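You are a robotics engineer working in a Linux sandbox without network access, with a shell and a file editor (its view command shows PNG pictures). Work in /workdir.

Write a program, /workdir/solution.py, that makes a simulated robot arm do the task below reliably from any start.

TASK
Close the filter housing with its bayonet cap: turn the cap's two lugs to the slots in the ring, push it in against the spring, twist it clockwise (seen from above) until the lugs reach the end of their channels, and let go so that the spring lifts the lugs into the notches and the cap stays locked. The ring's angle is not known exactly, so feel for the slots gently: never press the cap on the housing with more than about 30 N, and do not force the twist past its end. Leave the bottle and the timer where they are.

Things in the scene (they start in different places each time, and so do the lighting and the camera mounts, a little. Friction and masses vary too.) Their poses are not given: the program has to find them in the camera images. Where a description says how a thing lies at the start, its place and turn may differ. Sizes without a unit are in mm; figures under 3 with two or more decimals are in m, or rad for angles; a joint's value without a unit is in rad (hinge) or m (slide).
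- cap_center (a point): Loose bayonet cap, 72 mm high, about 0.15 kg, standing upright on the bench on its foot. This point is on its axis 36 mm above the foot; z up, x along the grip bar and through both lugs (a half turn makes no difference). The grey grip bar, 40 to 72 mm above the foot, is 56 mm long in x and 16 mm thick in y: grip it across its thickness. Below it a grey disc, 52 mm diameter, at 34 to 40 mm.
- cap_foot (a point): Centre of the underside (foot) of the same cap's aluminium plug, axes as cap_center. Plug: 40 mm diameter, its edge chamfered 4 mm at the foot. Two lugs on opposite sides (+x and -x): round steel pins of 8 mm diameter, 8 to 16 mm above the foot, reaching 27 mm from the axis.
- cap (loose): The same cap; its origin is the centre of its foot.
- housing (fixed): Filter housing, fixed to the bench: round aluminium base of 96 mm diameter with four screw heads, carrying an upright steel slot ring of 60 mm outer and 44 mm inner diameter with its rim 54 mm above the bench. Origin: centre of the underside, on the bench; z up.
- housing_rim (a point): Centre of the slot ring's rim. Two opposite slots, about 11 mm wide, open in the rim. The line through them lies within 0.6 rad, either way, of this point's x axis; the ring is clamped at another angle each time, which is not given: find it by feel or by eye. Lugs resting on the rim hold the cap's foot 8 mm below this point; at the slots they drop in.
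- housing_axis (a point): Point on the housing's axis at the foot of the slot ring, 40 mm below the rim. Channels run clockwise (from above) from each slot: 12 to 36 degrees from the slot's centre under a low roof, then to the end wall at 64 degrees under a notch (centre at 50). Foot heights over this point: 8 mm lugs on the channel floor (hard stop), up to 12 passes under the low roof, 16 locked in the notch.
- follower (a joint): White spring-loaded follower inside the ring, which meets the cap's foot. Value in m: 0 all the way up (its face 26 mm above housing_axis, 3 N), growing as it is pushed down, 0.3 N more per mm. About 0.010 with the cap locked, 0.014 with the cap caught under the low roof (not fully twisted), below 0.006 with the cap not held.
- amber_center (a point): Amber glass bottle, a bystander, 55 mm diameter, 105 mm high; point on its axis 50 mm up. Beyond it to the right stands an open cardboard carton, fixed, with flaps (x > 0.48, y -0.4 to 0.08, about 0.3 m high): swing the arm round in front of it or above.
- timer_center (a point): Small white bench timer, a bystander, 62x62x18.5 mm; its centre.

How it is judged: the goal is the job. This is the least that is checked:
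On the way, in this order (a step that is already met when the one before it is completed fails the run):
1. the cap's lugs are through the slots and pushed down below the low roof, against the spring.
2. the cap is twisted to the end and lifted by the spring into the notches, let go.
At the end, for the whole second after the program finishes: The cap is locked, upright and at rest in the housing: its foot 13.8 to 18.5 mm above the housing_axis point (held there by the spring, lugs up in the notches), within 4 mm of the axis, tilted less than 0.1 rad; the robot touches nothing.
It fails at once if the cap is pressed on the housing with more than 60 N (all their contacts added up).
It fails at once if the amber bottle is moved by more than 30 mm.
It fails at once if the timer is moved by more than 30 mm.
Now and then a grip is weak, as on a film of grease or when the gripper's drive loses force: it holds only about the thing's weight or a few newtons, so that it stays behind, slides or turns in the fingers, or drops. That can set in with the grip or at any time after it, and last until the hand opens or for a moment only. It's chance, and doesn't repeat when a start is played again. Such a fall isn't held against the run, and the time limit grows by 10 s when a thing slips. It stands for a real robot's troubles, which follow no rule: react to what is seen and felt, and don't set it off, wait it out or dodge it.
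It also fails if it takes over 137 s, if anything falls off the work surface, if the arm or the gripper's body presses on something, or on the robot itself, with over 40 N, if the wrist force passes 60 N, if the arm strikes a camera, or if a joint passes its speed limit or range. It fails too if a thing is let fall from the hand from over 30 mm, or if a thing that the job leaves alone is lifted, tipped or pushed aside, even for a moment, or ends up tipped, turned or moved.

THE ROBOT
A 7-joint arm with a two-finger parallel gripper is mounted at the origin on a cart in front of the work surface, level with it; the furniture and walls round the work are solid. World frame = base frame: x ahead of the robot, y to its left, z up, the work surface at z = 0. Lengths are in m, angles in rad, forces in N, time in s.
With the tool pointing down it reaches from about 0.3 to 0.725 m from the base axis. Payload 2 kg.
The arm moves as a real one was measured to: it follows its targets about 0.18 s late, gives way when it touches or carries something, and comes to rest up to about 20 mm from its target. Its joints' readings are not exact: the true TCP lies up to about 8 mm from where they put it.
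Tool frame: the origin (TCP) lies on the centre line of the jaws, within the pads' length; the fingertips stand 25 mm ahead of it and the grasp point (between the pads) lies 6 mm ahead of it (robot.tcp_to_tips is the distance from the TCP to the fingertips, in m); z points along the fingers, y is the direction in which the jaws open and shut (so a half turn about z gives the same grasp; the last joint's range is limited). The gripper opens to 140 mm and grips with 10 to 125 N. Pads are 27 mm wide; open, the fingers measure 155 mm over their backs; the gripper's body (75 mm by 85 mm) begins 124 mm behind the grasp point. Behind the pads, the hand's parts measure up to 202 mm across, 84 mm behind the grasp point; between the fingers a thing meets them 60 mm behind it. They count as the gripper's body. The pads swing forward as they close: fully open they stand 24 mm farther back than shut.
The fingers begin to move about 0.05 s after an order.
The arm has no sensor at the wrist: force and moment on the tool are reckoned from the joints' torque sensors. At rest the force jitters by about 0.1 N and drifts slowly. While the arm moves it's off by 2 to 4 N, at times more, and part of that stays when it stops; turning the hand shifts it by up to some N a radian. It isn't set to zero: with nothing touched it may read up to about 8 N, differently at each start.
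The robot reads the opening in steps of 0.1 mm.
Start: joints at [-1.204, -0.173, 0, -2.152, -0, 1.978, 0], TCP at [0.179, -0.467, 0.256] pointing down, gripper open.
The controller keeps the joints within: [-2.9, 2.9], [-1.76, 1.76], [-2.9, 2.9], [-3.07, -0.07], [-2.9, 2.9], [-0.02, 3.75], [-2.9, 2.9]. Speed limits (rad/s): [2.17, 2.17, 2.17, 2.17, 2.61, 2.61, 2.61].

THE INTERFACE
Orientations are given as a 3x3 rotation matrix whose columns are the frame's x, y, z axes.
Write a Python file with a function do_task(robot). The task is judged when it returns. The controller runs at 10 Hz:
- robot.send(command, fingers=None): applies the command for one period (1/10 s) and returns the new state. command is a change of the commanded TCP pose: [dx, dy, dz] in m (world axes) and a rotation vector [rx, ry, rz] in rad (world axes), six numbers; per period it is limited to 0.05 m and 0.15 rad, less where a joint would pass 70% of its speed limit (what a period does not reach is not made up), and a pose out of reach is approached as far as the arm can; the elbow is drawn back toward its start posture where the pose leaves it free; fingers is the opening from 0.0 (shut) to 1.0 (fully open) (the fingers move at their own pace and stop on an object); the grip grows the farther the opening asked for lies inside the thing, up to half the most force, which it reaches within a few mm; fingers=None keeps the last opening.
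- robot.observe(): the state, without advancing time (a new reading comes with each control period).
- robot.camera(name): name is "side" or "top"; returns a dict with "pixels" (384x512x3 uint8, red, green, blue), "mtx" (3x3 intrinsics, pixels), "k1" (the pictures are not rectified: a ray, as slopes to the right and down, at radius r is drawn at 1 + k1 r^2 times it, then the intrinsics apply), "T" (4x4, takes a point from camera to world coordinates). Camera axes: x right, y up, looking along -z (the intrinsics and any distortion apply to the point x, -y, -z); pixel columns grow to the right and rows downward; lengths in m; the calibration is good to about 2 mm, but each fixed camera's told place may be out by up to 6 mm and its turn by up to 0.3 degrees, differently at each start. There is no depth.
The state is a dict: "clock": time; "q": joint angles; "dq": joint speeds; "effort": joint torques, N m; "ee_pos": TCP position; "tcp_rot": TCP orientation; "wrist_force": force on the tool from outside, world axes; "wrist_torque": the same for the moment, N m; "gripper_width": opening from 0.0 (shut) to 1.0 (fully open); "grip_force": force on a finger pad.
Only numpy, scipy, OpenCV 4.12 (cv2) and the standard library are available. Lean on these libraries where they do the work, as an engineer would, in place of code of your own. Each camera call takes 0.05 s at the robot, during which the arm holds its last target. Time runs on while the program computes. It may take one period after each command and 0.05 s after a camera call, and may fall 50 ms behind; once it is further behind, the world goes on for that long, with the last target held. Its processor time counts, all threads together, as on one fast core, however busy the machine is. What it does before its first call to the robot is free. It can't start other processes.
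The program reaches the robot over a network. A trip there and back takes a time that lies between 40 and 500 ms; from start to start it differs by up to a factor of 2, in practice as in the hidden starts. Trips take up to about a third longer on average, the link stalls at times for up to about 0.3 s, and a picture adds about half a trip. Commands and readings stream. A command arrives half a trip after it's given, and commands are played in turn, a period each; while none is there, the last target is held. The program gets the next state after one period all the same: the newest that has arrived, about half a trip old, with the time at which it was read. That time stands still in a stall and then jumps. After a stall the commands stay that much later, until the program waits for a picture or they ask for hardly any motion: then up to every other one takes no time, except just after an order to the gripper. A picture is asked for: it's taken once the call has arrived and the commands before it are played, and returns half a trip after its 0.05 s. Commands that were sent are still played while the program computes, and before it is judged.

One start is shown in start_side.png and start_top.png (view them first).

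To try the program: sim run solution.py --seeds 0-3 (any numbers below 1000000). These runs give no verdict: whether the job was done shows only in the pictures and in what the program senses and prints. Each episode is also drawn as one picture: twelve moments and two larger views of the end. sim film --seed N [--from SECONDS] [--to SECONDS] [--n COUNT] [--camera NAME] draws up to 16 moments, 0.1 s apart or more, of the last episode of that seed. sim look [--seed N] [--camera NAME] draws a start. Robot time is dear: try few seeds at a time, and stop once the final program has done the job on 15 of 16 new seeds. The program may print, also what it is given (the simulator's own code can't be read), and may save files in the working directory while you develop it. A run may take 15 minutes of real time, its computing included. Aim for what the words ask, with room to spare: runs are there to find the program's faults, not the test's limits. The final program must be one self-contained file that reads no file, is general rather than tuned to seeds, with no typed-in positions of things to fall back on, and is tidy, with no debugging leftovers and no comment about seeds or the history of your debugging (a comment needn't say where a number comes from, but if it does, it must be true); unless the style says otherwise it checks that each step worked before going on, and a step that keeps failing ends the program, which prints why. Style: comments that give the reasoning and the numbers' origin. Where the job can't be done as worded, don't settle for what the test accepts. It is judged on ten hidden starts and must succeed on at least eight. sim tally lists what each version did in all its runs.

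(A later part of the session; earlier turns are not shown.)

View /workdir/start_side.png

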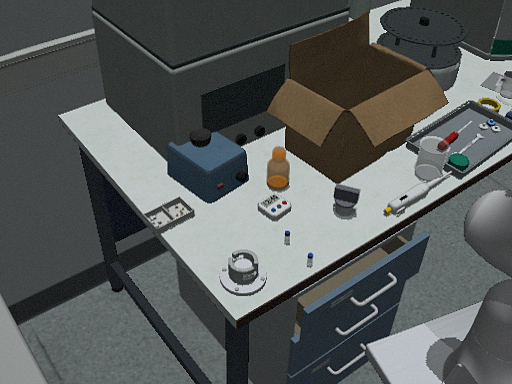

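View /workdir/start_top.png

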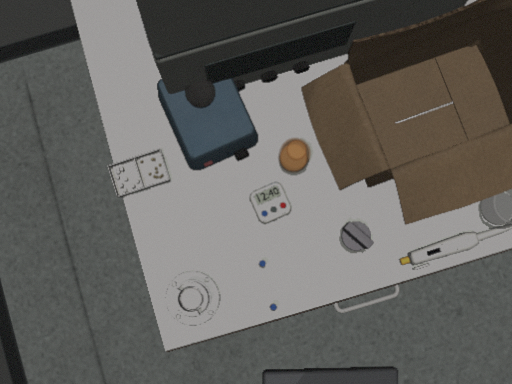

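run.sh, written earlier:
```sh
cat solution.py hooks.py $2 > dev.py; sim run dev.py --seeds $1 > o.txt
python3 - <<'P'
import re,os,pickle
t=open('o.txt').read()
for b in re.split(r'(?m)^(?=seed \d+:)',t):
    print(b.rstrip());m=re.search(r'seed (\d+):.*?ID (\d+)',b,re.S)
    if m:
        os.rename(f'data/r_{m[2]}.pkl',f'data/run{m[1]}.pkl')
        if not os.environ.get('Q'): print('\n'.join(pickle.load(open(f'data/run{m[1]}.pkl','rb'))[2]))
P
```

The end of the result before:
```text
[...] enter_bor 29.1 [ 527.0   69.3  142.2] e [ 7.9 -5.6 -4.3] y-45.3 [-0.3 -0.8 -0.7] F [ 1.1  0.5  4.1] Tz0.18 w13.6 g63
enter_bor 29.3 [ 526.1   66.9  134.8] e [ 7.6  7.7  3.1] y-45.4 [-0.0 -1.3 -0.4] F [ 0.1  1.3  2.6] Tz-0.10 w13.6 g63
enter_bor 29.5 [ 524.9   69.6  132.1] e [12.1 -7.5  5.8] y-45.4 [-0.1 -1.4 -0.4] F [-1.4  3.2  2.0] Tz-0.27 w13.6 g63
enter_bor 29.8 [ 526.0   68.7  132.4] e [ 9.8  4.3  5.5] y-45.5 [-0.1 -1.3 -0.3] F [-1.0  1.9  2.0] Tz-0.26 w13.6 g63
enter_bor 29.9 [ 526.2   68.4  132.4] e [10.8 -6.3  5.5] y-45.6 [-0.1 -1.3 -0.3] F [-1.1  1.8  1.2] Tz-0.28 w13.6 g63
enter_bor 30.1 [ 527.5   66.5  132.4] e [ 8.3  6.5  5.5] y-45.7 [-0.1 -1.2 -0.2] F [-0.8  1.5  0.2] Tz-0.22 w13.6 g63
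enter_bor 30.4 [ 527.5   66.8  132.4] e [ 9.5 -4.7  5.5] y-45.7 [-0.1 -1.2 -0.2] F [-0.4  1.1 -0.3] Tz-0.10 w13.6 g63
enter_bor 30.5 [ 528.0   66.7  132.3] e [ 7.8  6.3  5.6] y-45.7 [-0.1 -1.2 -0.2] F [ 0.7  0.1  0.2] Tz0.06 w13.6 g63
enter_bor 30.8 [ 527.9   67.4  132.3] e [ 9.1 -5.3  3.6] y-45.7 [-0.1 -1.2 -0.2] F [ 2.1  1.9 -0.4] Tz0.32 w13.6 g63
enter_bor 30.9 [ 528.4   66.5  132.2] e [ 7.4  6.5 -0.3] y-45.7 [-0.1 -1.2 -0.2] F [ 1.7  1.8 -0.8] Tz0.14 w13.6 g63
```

```bash
cd /workdir && cat -n solution.py | sed -n 1,420p
```

```bash
cd /workdir && cat -n solution.py | sed -n 420,900p; cat run.sh hooks.py summ.py ed.py
```

```text
     1	"""Close the filter housing with its bayonet cap.
     2	
     3	The cap, the housing and the ring's angle are found by fitting 3D models to both
     4	pictures. Cameras and joints are each out by several mm, more than the plug's
     5	chamfer takes up, so the hand is guided relative to what the side camera sees:
     6	it measures the finger pads, and a touch on the cap's disc supplies the height
     7	that one camera cannot. Going in, the arm's own softness limits the force.
     8	
     9	Heights are over the bench. Lengths are in m, except in the models (mm).
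    10	"""
    11	from collections import deque
    12	
    13	import cv2
    14	import numpy as np
    15	from scipy.ndimage import binary_dilation, binary_erosion
    16	from scipy.spatial import cKDTree
    17	from scipy.spatial.transform import Rotation
    18	
    19	MM = 1e-3
    20	DEG = np.pi / 180
    21	UP = np.array([0.0, 0.0, 1.0])
    22	PERIOD = 0.1
    23	
    24	# Heights of the cap's foot, from the task (housing_axis is 14 mm up).
    25	FOOT_ON_RIM = 54 * MM
    26	LUGS_ON_RIM = 46 * MM
    27	ON_FOLLOWER = 40 * MM
    28	LOCKED = 30 * MM
    29	UNDER_ROOF = 26 * MM
    30	ON_FLOOR = 22 * MM
    31	DISC_TOP = 40 * MM  # over the foot
    32	# Well over the ring, with the 72 mm cap's top still below the carton's flaps.
    33	CARRY_HEIGHT = 78 * MM
    34	# The end wall is at 64 degrees, less 10 for the lug's 4 mm radius at the bore.
    35	FULL_TWIST = 54 * DEG
    36	NOTCH_TWIST = 50 * DEG
    37	# Leaves 13 mm on each side of the bar, with the fingertips still over the disc.
    38	JAWS_OPEN = 42 * MM
    39	JAW_STROKE = 140 * MM
    40	# Triangulated from pictures: the flaps' edges hang this high, and rise at about 45 degrees.
    41	FLAP_HEIGHT = 0.155
    42	
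    43	
    44	class StepFailed(Exception):
    45	    """A step's check did not pass; the message says why."""
    46	
    47	
    48	def rot_z(angle):
    49	    c, s = np.cos(angle), np.sin(angle)
    50	    return np.array([[c, -s, 0], [s, c, 0], [0, 0, 1.0]])
    51	
    52	
    53	def at_height(point, z):
    54	    return np.array([point[0], point[1], z])
    55	
    56	
    57	def nearest_half_turn(angle, reference):
    58	    """Cap and slots repeat every half turn: the repeat nearest `reference`."""
    59	    return reference + (angle - reference + np.pi / 2) % np.pi - np.pi / 2
    60	
    61	
    62	def span(half, step):
    63	    """Values from -half to half, with zero among them."""
    64	    n = int(round(half / step))
    65	    return np.arange(-n, n + 1) * step
    66	
    67	
    68	def lattice(xs, ys, zs=(0.0,)):
    69	    return np.stack(np.meshgrid(xs, ys, zs), axis=-1).reshape(-1, 3)
    70	
    71	
    72	# ---------------------------------------------------------------------------
    73	# Models of the parts, in mm. An edge sample is a row: point (3), tangent (3).
    74	# ---------------------------------------------------------------------------
    75	
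    76	EDGE_STEP = 2.5  # a little over a pixel in either camera
    77	
    78	
    79	def line(a, b):
    80	    a, b = np.array(a, float), np.array(b, float)
    81	    length = np.linalg.norm(b - a)
    82	    n = int(length / EDGE_STEP)
    83	    points = a + np.outer((np.arange(n) + 0.5) / n, b - a)
    84	    return np.hstack([points, np.tile((b - a) / length, (n, 1))])
    85	
    86	
    87	def circle(radius, z):
    88	    a = np.linspace(0, 2 * np.pi, int(2 * np.pi * radius / EDGE_STEP), endpoint=False)
    89	    c, s, zero = np.cos(a), np.sin(a), np.zeros_like(a)
    90	    return np.column_stack([radius * c, radius * s, zero + z, -s, c, zero])
    91	
    92	
    93	def box(lo, hi):
    94	    xs, ys, zs = zip(lo, hi)
    95	    return np.vstack([line((xs[0], y, z), (xs[1], y, z)) for y in ys for z in zs]
    96	                     + [line((x, ys[0], z), (x, ys[1], z)) for x in xs for z in zs]
    97	                     + [line((x, y, zs[0]), (x, y, zs[1])) for x in xs for y in ys])
    98	
    99	
   100	def flanks(radius, z0, z1, eye):
   101	    """The two outlines of an upright cylinder seen from direction `eye`."""
   102	    x, y = radius * np.array([-eye[1], eye[0]]) / (np.hypot(*eye[:2]) + 1e-9)
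   103	    return np.vstack([line((s * x, s * y, z0), (s * x, s * y, z1)) for s in (-1, 1)])
   104	
   105	
   106	class CapModel:
   107	    EDGES = np.vstack([box((-28, -8, 40), (28, 8, 72)),
   108	                       circle(26, 40), circle(26, 34), circle(20, 4)])
   109	    BARREL = 20, 4, 34
   110	    YAWS = np.arange(0, 180, 12) * DEG
   111	
   112	    @staticmethod
   113	    def solid(x, y, z):
   114	        r2 = x * x + y * y
   115	        bar = (abs(x) < 28) & (abs(y) < 8) & (z > 40) & (z < 72)
   116	        return bar | (z < 40) & ((r2 < 20 ** 2) | (r2 < 26 ** 2) & (z > 34))
   117	
   118	
   119	class HeldCapModel(CapModel):
   120	    """The cap with the fingers and their links hiding part of it."""
   121	
   122	    @staticmethod
   123	    def solid(x, y, z):
   124	        fingers = (abs(x) < 17) & (abs(y) < 18) & (z > 41)
   125	        links = (abs(x) < 22) & (abs(y) < 40) & (z > 100)
   126	        return CapModel.solid(x, y, z) | fingers | links
   127	
   128	
   129	class HousingModel:
   130	    # The base's height (10) and the follower's radius (18) were fitted to pictures.
   131	    EDGES = np.vstack([circle(48, 0), circle(48, 10), circle(30, 14), circle(30, 54),
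   132	                       circle(22, 54), circle(18, 40)])
   133	    BARREL = 30, 14, 54
   134	    YAWS = np.zeros(1)
   135	
   136	    @staticmethod
   137	    def solid(x, y, z):
   138	        r2 = x * x + y * y
   139	        ring = (r2 < 30 ** 2) & (z < 54) & ((r2 > 22 ** 2) | (z < 40))
   140	        return ring | (r2 < 48 ** 2) & (z < 10)
   141	
   142	
   143	# ---------------------------------------------------------------------------
   144	# Vision
   145	# ---------------------------------------------------------------------------
   146	
   147	def sample(image, uv):
   148	    return cv2.remap(image, uv.astype(np.float32), None, cv2.INTER_LINEAR)
   149	
   150	
   151	class View:
   152	    """One picture with its camera model."""
   153	
   154	    def __init__(self, shot):
   155	        self.pixels, self.k1 = shot["pixels"], shot["k1"]
   156	        self.mtx, pose = np.asarray(shot["mtx"]), np.asarray(shot["T"])
   157	        self.axes, self.eye = pose[:3, :3], pose[:3, 3]
   158	        self.grey = self.pixels.astype(np.float32).mean(axis=2)
   159	        # Light and shadows vary, so an edge counts by its strength relative to
   160	        # its surroundings; doubling its angle makes dark-light equal light-dark.
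   161	        smooth = cv2.GaussianBlur(np.log(self.grey + 20), (0, 0), 0.6)
   162	        gx, gy = (cv2.Scharr(smooth, cv2.CV_32F, *d) / 32 for d in ((1, 0), (0, 1)))
   163	        size = np.hypot(gx, gy) + 1e-6
   164	        weight = 1 / (size * (cv2.GaussianBlur(size, (0, 0), 2.0) + 0.015))
   165	        self.edges = cv2.merge([(gx * gx - gy * gy) * weight, 2 * gx * gy * weight])
   166	
   167	    def project(self, points):
   168	        p = (points - self.eye) @ self.axes
   169	        slopes = np.stack([-p[..., 0], p[..., 1]], axis=-1) / p[..., 2:]
   170	        slopes *= 1 + self.k1 * np.sum(slopes ** 2, axis=-1, keepdims=True)
   171	        return (slopes * np.diag(self.mtx)[:2] + self.mtx[:2, 2]).astype(np.float32)
   172	
   173	    def slide(self, points, z):
   174	        """Move points along their lines of sight to the height z."""
   175	        rays = points - self.eye
   176	        return self.eye + rays * (z - self.eye[2]) / rays[..., 2:]
   177	
   178	    def unproject(self, uv, z):
   179	        slopes = cv2.undistortPoints(uv.astype(float).reshape(-1, 1, 2), self.mtx,
   180	                                     np.array([self.k1, 0, 0, 0]))[:, 0]
   181	        rays = np.column_stack([slopes[:, 0], -slopes[:, 1], -np.ones(len(slopes))])
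   182	        return self.slide(self.eye + rays @ self.axes.T, z)
   183	
   184	    def outline(self, model, pos, yaw):
   185	        """Pixels and doubled normals of the model's visible edges."""
   186	        rot = rot_z(yaw)
   187	        eye = rot.T @ (self.eye - pos) / np.linalg.norm(self.eye - pos)
   188	        edges = np.vstack([model.EDGES, flanks(*model.BARREL, eye)])
   189	        edges = edges[np.abs(edges[:, 3:] @ eye) < 0.9]  # not those seen end on
   190	        rays = edges[:, :3].T[:, :, None] + eye[:, None, None] * np.arange(1.5, 90, 3)
   191	        edges = edges[~model.solid(*rays).any(axis=1)]
   192	        points = pos + edges[:, :3] @ rot.T * MM
   193	        uv = self.project(points)
   194	        along = self.project(points + edges[:, 3:] @ rot.T * MM) - uv
   195	        twice = 2 * np.arctan2(along[:, 0], -along[:, 1])
   196	        return uv, np.column_stack([np.cos(twice), np.sin(twice)])
   197	
   198	    def search(self, model, pos, yaws, shifts):
   199	        """Best (score, position, yaw) near `pos`; a clear match scores about 1."""
   200	        middle = pos + 40 * MM * UP
   201	        moved = (self.project(middle + shifts) - self.project(middle))[:, None]
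   202	        table = []
   203	        for yaw in yaws:
   204	            uv, normals = self.outline(model, pos, yaw)
   205	            seen = sample(self.edges, uv + moved).reshape(len(shifts), -1)
   206	            table.append(np.einsum("ij,j", seen, normals.ravel()) / len(uv))
   207	        i, j = np.unravel_index(np.argmax(table), np.shape(table))
   208	        return table[i][j], pos + shifts[j], yaws[i]
   209	
   210	    def fit(self, model, pos, yaw, reach):
   211	        """Refine a rough pose at a known height, first coarsely, then finely."""
   212	        turn = 0.0 if len(model.YAWS) == 1 else 4 * DEG
   213	        grid = span(reach, 2 * MM)
   214	        _, pos, yaw = self.search(model, pos, yaw + span(2 * turn, 4 * DEG), lattice(grid, grid))
   215	        grid = span(1.5 * MM, 0.3 * MM)
   216	        return self.search(model, pos, yaw + span(turn, DEG), lattice(grid, grid))
   217	
   218	
   219	def locate(top, side, model):
   220	    """Search the bench within reach: (score, top's position, side's position, yaw)."""
   221	    tile = span(60 * MM, 2.5 * MM)
   222	    found = [top.search(model, centre, model.YAWS, lattice(tile, tile))
   223	             for centre in lattice(np.arange(0.36, 0.7, 0.12), np.arange(-0.06, 0.5, 0.12))]
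   224	    fits = []
   225	    for _, pos, yaw in sorted(found, key=lambda f: -f[0])[:4]:
   226	        score_top, pos_top, yaw_top = top.fit(model, pos, yaw, 4 * MM)
   227	        # Both cameras' errors together can put their views 25 mm apart.
   228	        score_side, pos_side, yaw_side = side.fit(model, pos_top, yaw_top, 28 * MM)
   229	        fits.append(((score_top + score_side) / 2, pos_top, pos_side, (yaw_top + yaw_side) / 2))
   230	    return max(fits, key=lambda f: f[0])
   231	
   232	
   233	def find_slots(side, housing):
   234	    """Angle of the line through the slots.
   235	
   236	    The ring is ray-cast with its slots, channels and notches at every angle. At
   237	    the right one, each kind of surface (background, follower, rim, wall) covers
   238	    pixels of one brightness. The notch still shows when the slots are edge on.
   239	    """
   240	    eye = (side.eye - housing) / MM
   241	    rim = lattice(span(64, 1.3), span(64, 1.3), [54.0])
   242	    z = np.arange(54, 29, -0.75)
   243	    rays = rim[:, None] + ((z - 54) / (54 - eye[2]))[:, None] * (rim - eye)[:, None]
   244	    radius = np.hypot(rays[..., 0], rays[..., 1])
   245	    keep = (radius < 29).any(axis=1)
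   246	    rim, rays, radius = rim[keep], rays[keep], radius[keep]
   247	    wall = (radius < 30) & ((radius > 22) | (z < 30))
   248	    follower = (radius < 18) & (z < 40)
   249	    bearing = np.floor(np.arctan2(rays[..., 1], rays[..., 0]) / DEG).astype(np.int16)
   250	    # Cut-outs by degrees clockwise from a slot's centre and by height: a roof is
   251	    # the foot's height plus the lug's top (16), the floor plus its bottom (8).
   252	    turn = (np.arange(180)[:, None] - 0.5 + 90) % 180 - 90
   253	    roof = np.select([turn < -12, turn < 12, turn < 36, turn < 64], [0, 55, 42, 46], 0)
   254	    cut = (z > 30) & (z < roof)
   255	    seen = np.log(sample(side.grey, side.project(housing + rim * MM)[None])[0] + 20)
   256	    rows, levels = np.arange(len(rim)), np.arange(len(z))
   257	
   258	    def misfit(angle):
   259	        hit = wall & ~cut[(angle - bearing) % 180, levels] | follower
   260	        first = hit.argmax(axis=1)
   261	        kind = np.select([~hit[rows, first], follower[rows, first], first == 0], [0, 1, 2], 3)
   262	        means = np.bincount(kind, seen, 4) / np.maximum(np.bincount(kind, minlength=4), 1)
   263	        return np.mean((seen - means[kind]) ** 2)
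   264	
   265	    return min(range(-90, 90), key=misfit) * DEG
   266	
   267	
   268	def find_fingertips(side, guess, rot, opening, reach):
   269	    """(score up to 1, point between the fingertips) at the height of `guess`.
   270	
   271	    The pads are blacker than anything near them. They are ray-cast into a
   272	    template of black and not black, which is then moved over the picture.
   273	    """
   274	    ahead = rot.T @ (guess - side.eye) / np.linalg.norm(guess - side.eye)
   275	    across = np.cross(ahead, UP) / np.hypot(*ahead[:2])
   276	    grid = span(45, 1.0)
   277	    screen = lattice(grid, grid) @ np.array([across, np.cross(ahead, across), ahead])
   278	    x, y, z = screen.T[:, :, None] + ahead[:, None, None] * span(60, 1.0)
   279	    x, y, back = abs(x), abs(y) - opening / MM / 2, -z
   280	    # A pad is 27 mm wide; its taper and the room the links take are from pictures.
   281	    pads = (x < 13.5) & (y > 0) & (y < 5 + 0.12 * back) & (back > 0)
   282	    links = (x < 24) & (y < 30) & (back > 45)
   283	    bar = (x < 28) & (y < 0) & (back > 0) & (back < 30) & (opening < JAWS_OPEN / 2)
   284	    kinds = np.select([links, pads, bar], [1, 2, 3], 0)
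   285	    nearest = kinds[np.arange(len(screen)), (kinds > 0).argmax(axis=1)]
   286	    inside = (nearest == 2).reshape(len(grid), -1)
   287	    used = binary_dilation(inside, iterations=7).ravel() & (nearest != 1)
   288	    core = binary_erosion(inside, iterations=2).ravel()[used]
   289	    inside = inside.ravel()[used]
   290	    points = side.project(guess + screen[used] @ rot.T * MM)
   291	    # Glare and smears lift the picture's black unevenly, so each candidate's
   292	    # black is a plane fitted to the pixels well inside its own pads.
   293	    plane = np.column_stack([points - points.mean(axis=0), np.ones(len(points), np.float32)])
   294	    to_plane = np.linalg.pinv(plane[core]).T
   295	    grey = cv2.GaussianBlur(side.grey, (0, 0), 0.4)
   296	    best = guess
   297	    for half, step in ((reach, 1.2 * MM), (1.5 * MM, 0.25 * MM)):
   298	        places = best + lattice(span(half, step), span(half, step))
   299	        seen = sample(grey, points + (side.project(places) - side.project(guess))[:, None])
   300	        lighter = seen - seen[:, core] @ to_plane @ plane.T
   301	        # 11 grey levels are well above the noise and below the cap's contrast.
   302	        scores = np.clip(np.where(inside, 11 - abs(lighter), lighter - 11) / 4, -1, 1).mean(axis=1)
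   303	        best = places[scores.argmax()]
   304	    return scores.max(), best
   305	
   306	
   307	def find_tall_things(top):
   308	    """Outlines (x, y) of the carton, and of carton and bottle: all that is brown."""
   309	    red, _, blue = cv2.split(cv2.GaussianBlur(top.pixels, (0, 0), 1).astype(np.float32))
   310	    bench = top.grey > np.percentile(top.grey, 85)  # white, so it shows the light's tint
   311	    brown = ((red > 1.25 * np.median(red[bench] / blue[bench]) * blue) & (red > 30)).astype(np.uint8)
   312	    brown = cv2.morphologyEx(brown, cv2.MORPH_OPEN, np.ones((3, 3), np.uint8))
   313	    contours = cv2.findContours(brown, cv2.RETR_EXTERNAL, cv2.CHAIN_APPROX_NONE)[0]
   314	    contours = sorted((c for c in contours if cv2.contourArea(c) > 150), key=cv2.contourArea)
   315	    if not contours:
   316	        raise StepFailed("neither the carton nor the bottle is visible")
   317	    carton = top.unproject(contours[-1], FLAP_HEIGHT)[:, :2]
   318	    return carton, np.vstack([carton] + [top.unproject(c, 50 * MM)[:, :2] for c in contours[:-1]])
   319	
   320	
   321	# ---------------------------------------------------------------------------
   322	# Arm
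   323	# ---------------------------------------------------------------------------
   324	
   325	class Arm:
   326	    """Steers a chosen point of the hand, in the frame of the joints' readings.
   327	
   328	    The constants were measured on the arm. Its joints stick within about 4 mm
   329	    of the target; a quick circling of the target, which moves the hand itself
   330	    by only a mm or so, keeps them loose so that small corrections take effect.
   331	    """
   332	
   333	    LAG = 10               # periods until a command's effect has been read back
   334	    STIFFNESS = 700.0      # N/m, vertically
   335	    SPLAY = 0.3 * MM       # outward drift per N of pressing down
   336	    YAW_PLAY = 1.15 * DEG  # the wrist stops this far short of its target
   337	    Z_PLAY = 7 * MM        # lost motion between going down and going up
   338	    WOBBLE = 5.5 * MM
   339	
   340	    def __init__(self, robot):
   341	        self.robot = robot
   342	        self.state = robot.observe()
   343	        self.sent = self.state["ee_pos"], self.state["tcp_rot"]
   344	        self.tool = self.tips(JAWS_OPEN)  # the steered point, in the hand's frame
   345	        self.goal, self.goal_yaw, self.lean = self.pos, self.yaw_near(0.0), 0.0
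   346	        self.trim = np.zeros(3)  # what the target needs beyond the goal
   347	        self.since_trim = 0
   348	        self.errors = deque(maxlen=4)  # over one round of the wobble
   349	        self.steady = np.zeros(3)  # periods for which each goal axis has stood
   350	        self.yaw_lead = 0.0
   351	        self.splay = 0.0
   352	        self.zero_force, self.zero_torque = None, 0.0
   353	        self.recent = deque([self.state], maxlen=40)
   354	        self.ticks = 0
   355	
   356	    def tips(self, opening):
   357	        """The fingertips in the hand's frame; they swing back on an arc, 24 mm in all."""
   358	        back = 0.1 - np.sqrt(0.1 ** 2 - (opening / 2 - 5 * MM) ** 2)
   359	        return np.array([0, 0, self.robot.tcp_to_tips - back])
   360	
   361	    def point(self, tool):
   362	        return self.state["ee_pos"] + self.state["tcp_rot"] @ tool
   363	
   364	    def yaw_near(self, reference):
   365	        jaws = self.state["tcp_rot"][:, 1]
   366	        return reference + (np.arctan2(jaws[0], -jaws[1]) - reference + np.pi) % (2 * np.pi) - np.pi
   367	
   368	    @property
   369	    def pos(self):
   370	        return self.point(self.tool)
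   371	
   372	    @property
   373	    def yaw(self):
   374	        return self.yaw_near(self.goal_yaw)
   375	
   376	    @property
   377	    def opening(self):
   378	        return self.state["gripper_width"] * JAW_STROKE
   379	
   380	    def vertical(self, key, count):
   381	        """The z part of a reading, averaged over the last periods."""
   382	        return np.mean([state[key][2] for state in list(self.recent)[-count:]])
   383	
   384	    @property
   385	    def load(self):
   386	        """Upward force on the tool since tare(); zero in free travel."""
   387	        return 0.0 if self.zero_force is None else self.vertical("wrist_force", 3) - self.zero_force
   388	
   389	    @property
   390	    def torque(self):
   391	        """Moment on the tool since tare(), anticlockwise seen from above."""
   392	        return self.vertical("wrist_torque", 2) - self.zero_torque
   393	
   394	    def attitude(self):
   395	        """Hand down, turned to the goal yaw and leaning about its jaw axis."""
   396	        return Rotation.from_euler("ZYX", [self.goal_yaw, self.lean, np.pi]).as_matrix()
   397	
   398	    def steer(self, tool):
   399	        """Change the steered point without moving."""
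   400	        self.goal = self.goal + self.attitude() @ (tool - self.tool)
   401	        self.tool = tool
   402	
   403	    def step(self, servo="", wobble=False, opening=None):
   404	        """One period; `servo` names the axes whose resting error is trimmed."""
   405	        self.ticks += 1
   406	        self.steady += 1
   407	        self.since_trim += 1
   408	        self.errors.append(self.goal - self.pos)
   409	        # Correct, then wait for the result: that is stable whatever the link's delay.
   410	        quiet = np.minimum(self.steady, self.since_trim) > self.LAG + 2
   411	        due = quiet & [axis in servo for axis in "xyz"]
   412	        if due.any():
   413	            self.trim = np.clip(self.trim + due * np.mean(self.errors, axis=0), -25 * MM, 25 * MM)
   414	            self.since_trim = 0
   415	        self.splay += 0.3 * (self.SPLAY * np.clip(self.load, 0, 20) - self.splay)
   416	        outward = at_height(self.goal, 0) / np.hypot(*self.goal[:2])
   417	        rot = rot_z(self.yaw_lead) @ self.attitude()
   418	        target = self.goal + self.trim - self.splay * outward - rot @ self.tool
   419	        if wobble:
   420	            target = target + self.WOBBLE * rot_z(self.ticks * np.pi / 2) @ outward
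```

```text
   420	            target = target + self.WOBBLE * rot_z(self.ticks * np.pi / 2) @ outward
   421	        turn = Rotation.from_matrix(rot @ self.sent[1].T).as_rotvec()
   422	        fingers = None if opening is None else opening / JAW_STROKE
   423	        self.state = self.robot.send(np.r_[target - self.sent[0], turn], fingers)
   424	        self.sent = target, rot
   425	        self.recent.append(self.state)
   426	
   427	    def wait(self, periods, **how):
   428	        for _ in range(periods):
   429	            self.step(**how)
   430	
   431	    def aim(self, goal=None, yaw=None):
   432	        if goal is not None:
   433	            self.steady[np.abs(goal - self.goal) > 1e-6] = 0
   434	            self.goal = goal
   435	        if yaw is not None and abs(yaw - self.goal_yaw) > 1e-6:
   436	            self.yaw_lead = np.sign(yaw - self.goal_yaw) * self.YAW_PLAY
   437	            self.goal_yaw = yaw
   438	
   439	    def move(self, goal, yaw=None, lean=None, speed=0.15, turn_rate=0.6, **how):
   440	        """Straight move with a smooth start and stop; the speeds are averages."""
   441	        start = np.r_[self.goal, self.goal_yaw, self.lean]
   442	        way = np.r_[goal, start[3] if yaw is None else yaw, start[4] if lean is None else lean] - start
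   443	        seconds = max(np.linalg.norm(way[:3]) / speed, np.linalg.norm(way[3:]) / turn_rate)
   444	        for u in np.linspace(0, 1, int(seconds / PERIOD) + 3)[1:]:
   445	            now = start + way * u * u * (3 - 2 * u)
   446	            self.aim(now[:3], now[3])
   447	            self.lean = now[4]
   448	            self.step(**how)
   449	
   450	    def settle(self, axes="xy", tolerance=1.5 * MM):
   451	        """Trim until the hand is on its goal."""
   452	        chosen = [axis in axes for axis in "xyz"]
   453	        for _ in range(65):
   454	            self.step(servo=axes, wobble=True)
   455	            error = np.linalg.norm(np.mean(self.errors, axis=0)[chosen])
   456	            if min(*self.steady, self.since_trim) > self.LAG and error < tolerance:
   457	                return
   458	        if error > tolerance + 3 * MM:
   459	            raise StepFailed(f"the hand stays {error / MM:.0f} mm from its goal")
   460	
   461	    def height_still(self, seconds=0.7):
   462	        """Whether the height has stood still, by the readings' clock: the link stalls."""
   463	        since = self.state["clock"] - seconds
   464	        heights = [state["ee_pos"][2] for state in self.recent if state["clock"] >= since]
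   465	        return np.ptp(heights) < 0.4 * MM
   466	
   467	    def tare(self):
   468	        """At rest in the air after coming down: zero the loads and the height error."""
   469	        error = self.goal[2] - self.pos[2]
   470	        self.trim[2] += error
   471	        self.goal = self.goal - error * UP
   472	        self.zero_force = self.vertical("wrist_force", 8)
   473	        self.zero_torque = self.vertical("wrist_torque", 8)
   474	
   475	    def unwind(self):
   476	        """Stop turning: take back what was commanded beyond the present yaw."""
   477	        self.goal_yaw, self.yaw_lead = self.yaw, 0.0
   478	
   479	    def bear_down(self, force):
   480	        """Lower the target, but only as far below the hand as gives `force`.
   481	
   482	        That bounds the force however late the readings are. Returns whether the
   483	        force is fully on.
   484	        """
   485	        if self.load > 26:
   486	            raise StepFailed(f"pressing with {self.load:.0f} N")
   487	        lowest = self.pos[2] - force / self.STIFFNESS
   488	        z = max(self.goal[2] - 20 * MM * PERIOD, lowest)
   489	        self.aim(at_height(self.goal, z))
   490	        return z == lowest
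   491	
   492	    def press(self, force, **how):
   493	        """Go down with at most force() until the hand is stopped."""
   494	        loaded, applied = 0, 0.0
   495	        for _ in range(150):
   496	            wanted = force()
   497	            if wanted > applied + 1:
   498	                loaded, applied = 0, wanted  # a harder push needs time to show
   499	            loaded += self.bear_down(wanted)
   500	            # Give way to a moment beyond the reading's noise, so that nothing wedges.
   501	            if self.load > 2 and abs(self.torque) > 0.3:
   502	                self.aim(yaw=self.goal_yaw + np.sign(self.torque) * DEG * PERIOD)
   503	            self.step(**how)
   504	            if loaded >= self.LAG and self.height_still():
   505	                return
   506	        raise StepFailed("the hand did not come to rest on anything")
   507	
   508	
   509	# ---------------------------------------------------------------------------
   510	# The job
   511	# ---------------------------------------------------------------------------
   512	
   513	class Job:
   514	    """Positions of things are kept as the side camera sees them, at true heights."""
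   515	
   516	    # The arm swings round in front of the carton (x > 0.48) through GATE, and
   517	    # waits out of the cameras' way at ASIDE.
   518	    GATE = np.array([0.36, 0.0, 0.20])
   519	    ASIDE = np.array([0.26, -0.30, 0.22])
   520	    OVER_BOTTLE = 0.14  # fingertip height that clears the 105 mm bottle
   521	
   522	    def __init__(self, robot):
   523	        self.robot = robot
   524	        self.arm = Arm(robot)
   525	        top, side = self.look("top"), self.look("side")
   526	        score, by_top, self.housing, _ = locate(top, side, HousingModel)
   527	        if score < 0.45:
   528	            raise StepFailed("the housing is not visible")
   529	        # Of the two equal grips, the one with the last joint nearer mid-range.
   530	        bearing = np.arctan2(self.housing[1], self.housing[0])
   531	        self.slots = nearest_half_turn(find_slots(side, self.housing), bearing - 10 * DEG)
   532	        top_to_side = self.housing - by_top
   533	        self.carton, self.tall = (xy + top_to_side[:2] for xy in find_tall_things(top))
   534	        # Joints' frame to side camera's; at first, trust the cameras' mean.
   535	        self.shift = self.mean_shift = top_to_side / 2
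   536	        self.gripped_thickness = 0.0
   537	        self.carrying = False  # whether only the grip holds the cap up
   538	        self.cap, self.cap_yaw = None, None  # its foot, where last seen standing
   539	        self.find_cap(top, side)
   540	
   541	    def look(self, name):
   542	        return View(self.robot.camera(name))
   543	
   544	    @property
   545	    def height(self):
   546	        """True height of the steered point."""
   547	        return self.arm.pos[2] + self.shift[2]
   548	
   549	    def go(self, point, *args, **how):
   550	        self.arm.move(point - self.shift, *args, **how)
   551	
   552	    def go_to_height(self, z, **how):
   553	        self.arm.move(at_height(self.arm.goal, z - self.shift[2]), **how)
   554	
   555	    # -- seeing ---------------------------------------------------------------
   556	
   557	    def cap_in_housing(self, side):
   558	        """Best (score, foot, yaw) for a cap standing in the ring at any depth."""
   559	        foot = at_height(self.housing, 36 * MM)
   560	        play = span(MM, MM)
   561	        shifts = lattice(play, play, span(14 * MM, 0.5 * MM))
   562	        yaw = side.search(CapModel, foot, np.arange(0, 180, 6) * DEG, shifts)[2]
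   563	        return side.search(CapModel, foot, yaw + span(4 * DEG, DEG), shifts)
   564	
   565	    def take_sighting(self, score, foot, yaw):
   566	        """Accept a real fit; chance ones score up to 0.3 in the ring, 0.55 on the bench."""
   567	        real = score > (0.45 if foot[2] > 0 else 0.6)
   568	        if real:
   569	            self.cap, self.cap_yaw = foot, yaw
   570	        return real
   571	
   572	    def find_cap(self, top, side):
   573	        # The ring comes first: from the side, a cap in it looks like one on the bench behind.
   574	        if not self.take_sighting(*self.cap_in_housing(side)):
   575	            score, _, foot, yaw = locate(top, side, CapModel)
   576	            if not self.take_sighting(score, foot, yaw):
   577	                raise StepFailed("the cap is not standing upright anywhere in view")
   578	
   579	    def find_cap_again(self, side):
   580	        """Look in the ring and where it stood; failing that, clear the view and search."""
   581	        if self.take_sighting(*self.cap_in_housing(side)):
   582	            return
   583	        nearby = side.fit(CapModel, self.cap, self.cap_yaw, 24 * MM)
   584	        if self.cap_on_bench() and self.take_sighting(*nearby):
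   585	            return
   586	        self.go(self.GATE)
   587	        self.go(self.ASIDE, -30 * DEG, 0.0)
   588	        self.arm.wait(4)
   589	        self.find_cap(self.look("top"), self.look("side"))
   590	
   591	    def cap_on_bench(self):
   592	        return self.cap[2] < ON_FLOOR / 2
   593	
   594	    def sight_hand(self, reach):
   595	        """Measure the shift between joints and camera where the hand is now."""
   596	        arm = self.arm
   597	        side = self.look("side")
   598	        arm.state = self.robot.observe()  # as old as the picture: half a trip
   599	        tips = arm.point(arm.tips(arm.opening))
   600	        score, seen = find_fingertips(side, tips + self.shift, arm.state["tcp_rot"], arm.opening, reach)
   601	        if score < 0.4:
   602	            raise StepFailed("the fingers are not visible")
   603	        self.shift = seen - tips
   604	        return side, tips
   605	
   606	    # -- picking up -----------------------------------------------------------
   607	
   608	    def choose_yaw(self):
   609	        """Of the two equal grips, the one that suits the turns still to come."""
   610	        if self.cap_on_bench():
   611	            bearing = np.arctan2(self.cap[1], self.cap[0])
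   612	            return nearest_half_turn(self.cap_yaw, (bearing + self.slots) / 2)
   613	        twist = nearest_half_turn(self.slots - self.cap_yaw, FULL_TWIST / 2)
   614	        # Seen broadside the cap's angle can be 10 degrees out, and closing on it
   615	        # askew would force lugs that sit in slots or notches: use those angles.
   616	        if self.cap[2] < (ON_FOLLOWER + LUGS_ON_RIM) / 2:
   617	            if twist < 15 * DEG:
   618	                twist = 0.0
   619	            elif twist > NOTCH_TWIST - 15 * DEG:
   620	                twist = NOTCH_TWIST
   621	        return self.slots - twist
   622	
   623	    def choose_lean(self, yaw):
   624	        """The least lean along the bar that keeps the hand off the flaps, from grip to twist."""
   625	        seated = at_height(self.housing, ON_FLOOR)
   626	        poses = [(self.cap, yaw)] + [(seated, self.slots - t) for t in np.linspace(0, FULL_TWIST, 6)]
   627	        carton = cv2.approxPolyDP(self.carton.astype(np.float32), MM, True)
   628	        square = lattice(span(1, 0.5), span(1, 0.125))
   629	
   630	        def room(lean):
   631	            least = 6 * MM  # enough
   632	            for foot, turn in poses:
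   633	                for above_edge in (0, 30 * MM, 60 * MM):
   634	                    # The finger links' section, from pictures; they spread going up.
   635	                    rise = FLAP_HEIGHT + above_edge - foot[2] - DISC_TOP
   636	                    section = square * [20 * MM, 20 * MM + rise / 3, 0] + [rise * np.tan(lean), 0, 0]
   637	                    points = (foot + section @ rot_z(turn).T)[:, :2].tolist()
   638	                    depth = max(cv2.pointPolygonTest(carton, point, True) for point in points)
   639	                    least = min(least, above_edge - depth)
   640	            return least
   641	
   642	        return max(np.array([0, 6, -6, 12, -12, 18, -18]) * DEG, key=room)
   643	
   644	    def touch_disc(self):
   645	        """Rest the fingertips on the disc; returns the joints' error in height."""
   646	        arm = self.arm
   647	
   648	        def force():
   649	            if self.height < DISC_TOP - 12 * MM:
   650	                raise StepFailed("the fingers missed the cap's disc")
   651	            return 6.0
   652	
   653	        arm.press(force)
   654	        error = arm.pos[2] - DISC_TOP - self.pad_corner()
   655	        if abs(error) > 11 * MM:
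   656	            raise StepFailed("the fingers were stopped above the cap's disc")
   657	        return error
   658	
   659	    def pad_corner(self):
   660	        """How far a leaning pad's corner reaches below the middle of its tip."""
   661	        return 13.5 * MM * abs(np.sin(self.arm.lean))
   662	
   663	    def back_along_hand(self, point, rise):
   664	        """`rise` higher on the hand's axis: a leaning hand clears the flaps only along it."""
   665	        axis = self.arm.attitude()[:, 2]
   666	        return point + axis * rise / axis[2]
   667	
   668	    def approach(self):
   669	        """Bring the open fingers round the bar; returns sight_hand()'s result."""
   670	        arm = self.arm
   671	        yaw = self.cap_yaw = self.choose_yaw()
   672	        lean = self.choose_lean(yaw)
   673	        # Start from the cameras' mean again, lest a bad sighting outlast a failed try.
   674	        self.shift = at_height(self.mean_shift, self.shift[2])
   675	        if arm.goal[1] < self.ASIDE[1] / 2:
   676	            self.go(self.GATE, yaw, lean, speed=0.18, opening=JAWS_OPEN)
   677	        else:
   678	            arm.move(arm.goal, yaw, lean)
   679	        disc = self.cap + (DISC_TOP + self.pad_corner()) * UP
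   680	        hover = self.back_along_hand(disc, 80 * MM)  # here the pads show clear of the cap
   681	        self.go(at_height(hover, max(hover[2], self.OVER_BOTTLE)), speed=0.18)
   682	        self.go(hover, speed=0.08)
   683	        arm.wait(4)
   684	        sighting = self.sight_hand(24 * MM)  # camera's and joints' errors together
   685	        self.go(hover)
   686	        arm.settle("xyz", 4 * MM)
   687	        self.go(disc + 12 * MM * UP, speed=0.05, servo="xy", wobble=True)
   688	        arm.wait(arm.LAG, servo="xy", wobble=True)
   689	        if self.height > disc[2] + 24 * MM:
   690	            raise StepFailed("a finger has landed on the bar")
   691	        arm.settle()
   692	        arm.tare()
   693	        return sighting
   694	
   695	    def pick(self):
   696	        """Grip the bar just above the disc, and from then on steer the cap's foot."""
   697	        arm = self.arm
   698	        side, tips = self.approach()
   699	        # The pads swing 1 mm forward as they close, so leave them room; more in the
   700	        # ring, where the spring rules out a touch and the disc's height is only seen.
   701	        gap = 3 * MM if self.cap_on_bench() else 5 * MM
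   702	        if self.cap_on_bench():
   703	            # With their true height known, the picture fixes the tips in 3D.
   704	            error = self.touch_disc()
   705	            self.shift = side.slide(tips + self.shift, tips[2] - error) - tips
   706	            arm.trim[2] += arm.Z_PLAY
   707	            arm.zero_force = None
   708	        level = self.cap[2] + DISC_TOP + self.pad_corner() + gap
   709	        self.go_to_height(level)
   710	        for _ in range(60):
   711	            if abs(self.height - level) < 2 * MM and arm.steady[2] > arm.LAG or arm.load > 6:
   712	                break
   713	            arm.step(servo="z")
   714	        if abs(self.height - level) > 5 * MM:
   715	            raise StepFailed("the fingers do not reach their height on the bar")
   716	        foot = arm.state["tcp_rot"].T @ (self.cap - self.shift - arm.state["ee_pos"])
   717	        arm.wait(arm.LAG + 3, opening=0.0)
   718	        if self.grip_weak():
   719	            self.regrip()
   720	        self.check_grip()
   721	        # Closing centres the cap between the jaws but leaves its place along the bar.
   722	        arm.steer(foot * [1, 0, 1])
   723	        self.gripped_thickness = min(self.thickness(), 15.9 * MM)  # more only if held askew
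   724	
   725	    def holding(self):
   726	        return 5 * MM < self.arm.opening < 20 * MM
   727	
   728	    def grip_weak(self):
   729	        """A sound grip reads about 60 N."""
   730	        return self.arm.state["grip_force"] < 20
   731	
   732	    def check_firm(self):
   733	        if self.grip_weak():
   734	            raise StepFailed("the grip has lost its force")
   735	
   736	    def regrip(self):
   737	        """With the cap supported, open a little and close again, fingertips over the disc."""
   738	        self.arm.wait(6, opening=32 * MM)
   739	        self.arm.wait(self.arm.LAG + 3, opening=0.0)
   740	
   741	    def check_grip(self):
   742	        if not self.holding():
   743	            raise StepFailed(f"the bar is not between the jaws ({self.arm.opening / MM:.0f} mm apart)")
   744	
   745	    def thickness(self):
   746	        """The opening, corrected for the pads' give (measured: 1 mm per 28 N)."""
   747	        return self.arm.opening + self.arm.state["grip_force"] / 28 * MM
   748	
   749	    def check_not_slid(self):
   750	        """The jaws close about 0.1 mm further for each mm that the bar slides out."""
   751	        self.check_grip()
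   752	        if self.thickness() < self.gripped_thickness - 0.3 * MM:
   753	            raise StepFailed("the cap has slid in the fingers")
   754	
   755	    # -- carrying -------------------------------------------------------------
   756	
   757	    def route(self, place):
   758	        """Waypoints to above `place` that keep the cap away from bottle and carton."""
   759	        start, end = (at_height(p, CARRY_HEIGHT) for p in (self.arm.goal + self.shift, place))
   760	        tall = cKDTree(self.tall)
   761	
   762	        def cost(path):
   763	            corners = np.array([start] + path)
   764	            points = np.linspace(corners[:-1], corners[1:], 25)[..., :2]
   765	            lengths = np.linalg.norm(np.diff(corners, axis=0), axis=1)
   766	            # The cap's 28 mm radius, and 32 mm for the arm's tracking error.
   767	            crowding = np.maximum(60 * MM - tall.query(points)[0], 0) / (5 * MM)
   768	            return lengths @ (1 + (crowding ** 2).mean(axis=0)) + 0.03 * len(path)
   769	
   770	        # A detour must stay between the bench's front edge and the equipment at its back.
   771	        vias = (start + end) / 2 + lattice(span(0.16, 0.02), span(0.16, 0.02))
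   772	        return min([[end]] + [[via, end] for via in vias if 0.38 < via[0] < 0.58], key=cost)
   773	
   774	    def carry(self):
   775	        arm = self.arm
   776	        self.carrying = True
   777	        self.go_to_height(CARRY_HEIGHT, speed=0.07)
   778	        arm.wait(arm.LAG)
   779	        self.check_not_slid()
   780	        self.check_firm()
   781	        for point in self.route(self.housing):
   782	            self.go(point, self.slots, speed=0.09)
   783	            self.check_not_slid()
   784	        arm.wait(4)
   785	
   786	    def set_down(self):
   787	        """Take the cap back to where it stood, and lower it until it stands."""
   788	        arm = self.arm
   789	        arm.zero_force = None
   790	        self.go_to_height(CARRY_HEIGHT, speed=0.07)
   791	        for point in self.route(self.cap):
   792	            self.go(point, self.cap_yaw, speed=0.09)
   793	        self.go_to_height(32 * MM, speed=0.06)  # the most it can have slid
   794	        arm.wait(arm.LAG + 3)
   795	        arm.tare()
   796	        arm.press(lambda: 9.0 if self.holding() else 0.0)
   797	
   798	    def sight_held_cap(self):
   799	        """Over the housing, measure the hand again, and the cap's place in it."""
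   800	        arm = self.arm
   801	        self.check_not_slid()
   802	        side, _ = self.sight_hand(10 * MM)
   803	        self.check_not_slid()
   804	        foot = arm.pos + self.shift
   805	        axes = rot_z(arm.yaw).T
   806	        firm, slid = (side.search(HeldCapModel, foot, [arm.yaw], shifts @ axes) for shifts in (
   807	            lattice(span(4 * MM, 0.5 * MM), span(1.5 * MM, 0.5 * MM)),
   808	            lattice(span(3 * MM, MM), span(MM, MM), np.arange(-30, -4) * MM)))
   809	        score, seen, _ = firm
   810	        if slid[0] > score + 0.15:
   811	            raise StepFailed("the cap is seen hanging low in the fingers")
   812	        if score > 0.35:  # in deep shadow, keep the place reckoned when gripping
   813	            arm.steer(arm.tool + arm.state["tcp_rot"].T @ (seen - foot))
   814	
   815	    # -- going in -------------------------------------------------------------
   816	
   817	    def push_force(self, contact=8.0):
   818	        """The spring's force at the present depth, plus `contact`."""
   819	        self.check_grip()
   820	        if self.height < ON_FLOOR - 35 * MM:
   821	            raise StepFailed("nothing stopped the hand")
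   822	        # Count the spring in 2 mm early, in case the height is out.
   823	        squeeze = ON_FOLLOWER + 2 * MM - max(self.height, ON_FLOOR + 2 * MM)
   824	        return contact + (3 + 0.3 * squeeze / MM if squeeze > 0 else 0)
   825	
   826	    def enter_bore(self):
   827	        """Lower the plug into the ring; if it lands on the rim, try round about."""
   828	        arm = self.arm
   829	        # Play and chamfer take up 6 mm, so three tries 5 mm out cover the surroundings.
   830	        for offset in np.array([[0, 0], [5, 0], [-2.5, 4.3], [-2.5, -4.3]]) * MM:
   831	            self.sight_held_cap()
   832	            self.go(at_height(self.housing[:2] + offset, arm.goal[2] + self.shift[2]))
   833	            self.go_to_height(FOOT_ON_RIM + 5 * MM, speed=0.04, servo="xy", wobble=True)
   834	            arm.settle(tolerance=1 * MM)
   835	            arm.tare()
   836	            arm.press(self.push_force, wobble=True)
   837	            if self.height < LUGS_ON_RIM + 2 * MM:
   838	                self.carrying = False
   839	                return
   840	            arm.zero_force = None
   841	            self.go_to_height(CARRY_HEIGHT, speed=0.06)
   842	            arm.wait(4)
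   843	        raise StepFailed("the plug does not enter the ring")
   844	
   845	    def below_roof(self):
   846	        """Whether the lugs are down, allowing for heights that are out by up to 4 mm."""
   847	        return self.height < ON_FLOOR + 5 * MM
   848	
   849	    def feel_for_slots(self):
   850	        """Bearing down lightly, turn to and fro ever wider until the lugs go down."""
   851	        arm = self.arm
   852	        for offset in np.array([0, -8, 8, -30, 30]) * DEG:
   853	            way = np.sign(self.slots + offset - arm.goal_yaw)
   854	            level = self.height
   855	            # 0.3 N m is 12 N on the lugs: they have met a slot's wall.
   856	            while (self.slots + offset - arm.goal_yaw) * way > 0 and arm.torque * way > -0.3:
   857	                rate = 2.5 * DEG if abs(arm.goal_yaw - self.slots) < 12 * DEG else 5 * DEG
   858	                arm.aim(yaw=arm.goal_yaw + way * rate * PERIOD)
   859	                arm.bear_down(self.push_force())
   860	                arm.step(wobble=True)
   861	                if self.height < level - 2 * MM:
   862	                    if self.sink():
   863	                        return
   864	                    level = self.height
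   865	            if offset and self.sink():
   866	                return
   867	        raise StepFailed("the lugs do not go down the slots")
   868	
   869	    def sink(self):
   870	        """Stop turning and push; returns whether the lugs went all the way down."""
   871	        self.arm.unwind()
   872	        self.arm.press(lambda: self.push_force(contact=11.0), wobble=True)
   873	        return self.below_roof()
   874	
   875	    # -- locking --------------------------------------------------------------
   876	
   877	    def creep(self, end, step):
   878	        """Turn clockwise to `end` in steps; returns whether a wall stopped the lugs.
   879	
   880	        The moment's reading wanders too much to tell. How far the wrist rests
   881	        behind its goal is a finer gauge: about 0.4 N m per degree. Against a wall
   882	        each degree commanded adds 0.2 N m (both measured), or 8 N on the lugs.
   883	        """
   884	        arm = self.arm
   885	        # Friction alone holds the wrist back by up to 0.4 degrees; once it has been
   886	        # turning clockwise, the actual amount shows.
   887	        drag = np.clip(arm.yaw - arm.goal_yaw, 0, 0.4 * DEG) if arm.yaw_lead < 0 else 0.4 * DEG
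   888	        drag += abs(np.sin(arm.lean)) * DEG  # a leaning hand drags more joints along
   889	
   890	        def held_back():
   891	            return arm.yaw - arm.goal_yaw > drag + 0.35 * DEG
   892	
   893	        while arm.goal_yaw > end and not self.grip_weak():
   894	            arm.aim(yaw=arm.goal_yaw - step)
   895	            # A free wrist soon catches up; the full wait outlasts a stall of the link.
   896	            for waited in range(arm.LAG + 7):
   897	                arm.step()
   898	                if waited >= 7 and not held_back():
   899	                    break
   900	            else:
cat solution.py hooks.py $2 > dev.py; sim run dev.py --seeds $1 > o.txt
python3 - <<'P'
import re,os,pickle
t=open('o.txt').read()
for b in re.split(r'(?m)^(?=seed \d+:)',t):
    print(b.rstrip());m=re.search(r'seed (\d+):.*?ID (\d+)',b,re.S)
    if m:
        os.rename(f'data/r_{m[2]}.pkl',f'data/run{m[1]}.pkl')
        if not os.environ.get('Q'): print('\n'.join(pickle.load(open(f'data/run{m[1]}.pkl','rb'))[2]))
P

import pickle, sys, time, traceback
_do=do_task
def _fmt(r):
    if isinstance(r,tuple): return '('+', '.join(_fmt(x) for x in r)+')'
    if isinstance(r,np.ndarray): return str(np.round(r*1e3,1)) if r.size<5 else '..'
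    if isinstance(r,(float,np.floating)): return '%.4f'%r
    return str(r) if isinstance(r,(bool,np.bool_,list)) else ''
def do_task(robot):
    log=[];pics=[];J={};ev=[]
    class W:
        tcp_to_tips=robot.tcp_to_tips
        def observe(s):
            st=robot.observe()
            if 'p' not in J: J['p']=st['ee_pos'].copy();J['R']=st['tcp_rot'].copy()
            return st
        def camera(s,n):
            c=robot.camera(n);pics.append((n,c,robot.observe()));return c
        def send(s,c,f=None):
            fr=sys._getframe()
            while fr and not isinstance(fr.f_locals.get('self'),Job): fr=fr.f_back
            tag=fr.f_code.co_name if fr else ''
            if 'FAULT' in globals(): f=FAULT(tag,f,J)
            st=robot.send(c,f);J['p']=J['p']+c[:3];J['R']=Rotation.from_rotvec(c[3:]).as_matrix()@J['R']
            log.append((tag,J['p'],J['R'],st));return st
    def wrap(f,n,m):
        def g(*a,**k):
            if m: J['j']=a[0]
            r=f(*a,**k);j=J.get('j');t=robot.observe()['clock']
            x=' h%.1f yaw%.1f F%.1f shift%s tool%s rel%s'%(j.height*1e3,j.arm.yaw/DEG,j.arm.load,_fmt(j.shift),_fmt(j.arm.tool),_fmt((j.arm.pos+j.shift-j.housing)[:2])) if m else ''
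            ev.append('%5.1f %s %s%s'%(t,n,_fmt(r),x));return r
        return g
    for n in 'sight_hand touch_disc choose_lean pick grip reseat carry sight_held_cap enter_bore feel_for_slots push_home creep twist ease_up let_go cap_in_housing set_down'.split():
        if hasattr(Job,n): setattr(Job,n,wrap(getattr(Job,n),n,True))
    for n in 'locate find_slots find_fingertips'.split(): globals()[n]=wrap(globals()[n],n,False)
    try: _do(W())
    except Exception: traceback.print_exc(file=sys.stdout)
    finally:
        k=int(pics[0][1]['T'][0,3]*1e7);pickle.dump((log,pics,ev),open('data/r_%d.pkl'%k,'wb'));print('ID',k)
import pickle,sys,re,numpy as np
from scipy.spatial.transform import Rotation
for k in sys.argv[1:]:
    log,pics,ev=pickle.load(open(f'data/run{k}.pkl','rb'))
    g=lambda n,p:[re.search(p,e)[1] for e in ev if e.split()[1]==n]
    cr=[i for i in range(len(log)-1) if log[i][0]=='creep' and log[i+1][0]!='creep']
    wind=[round(float((-np.degrees(Rotation.from_matrix(log[i][2]@log[i][3]['tcp_rot'].T).as_rotvec()[2])-1.15)*.44),2) for i in cr]
    gf=[l[3]['grip_force'] for l in log if l[0] in('carry','enter_bore','twist','creep','ease_up')]
    print(k,'pads',g('find_fingertips',r'\((-?[\d.]{4})'),'dz',g('touch_disc',r'disc (\S+)'),'h',g('enter_bore',r' h(\S+)'),g('feel_for_slots',r' h(\S+)'),g('ease_up',r' h(\S+)'),'rel',g('enter_bore',r'rel(.*)'),'yaw',[round(np.degrees(float(x))) for x in g('find_slots',r'slots (\S+)')],g('enter_bore',r'yaw(\S+)'),g('twist',r'yaw(\S+)'),'Nm',wind,'grip>%.0f'%min(gf or [0]),'end',g('cap_in_housing',r'(\(.*\))')[-1])
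def sub(*pairs,f='solution.py'):
    s=open(f).read()
    for a,b in zip(pairs[::2],pairs[1::2]):
        assert s.count(a)==1,(s.count(a),a);s=s.replace(a,b)
    open(f,'w').write(s)
def block(a,b,new,f='solution.py'):
    s=open(f).read();i=s.index(a);j=s.index(b,i) if b else len(s);open(f,'w').write(s[:i]+new+s[j:])
```

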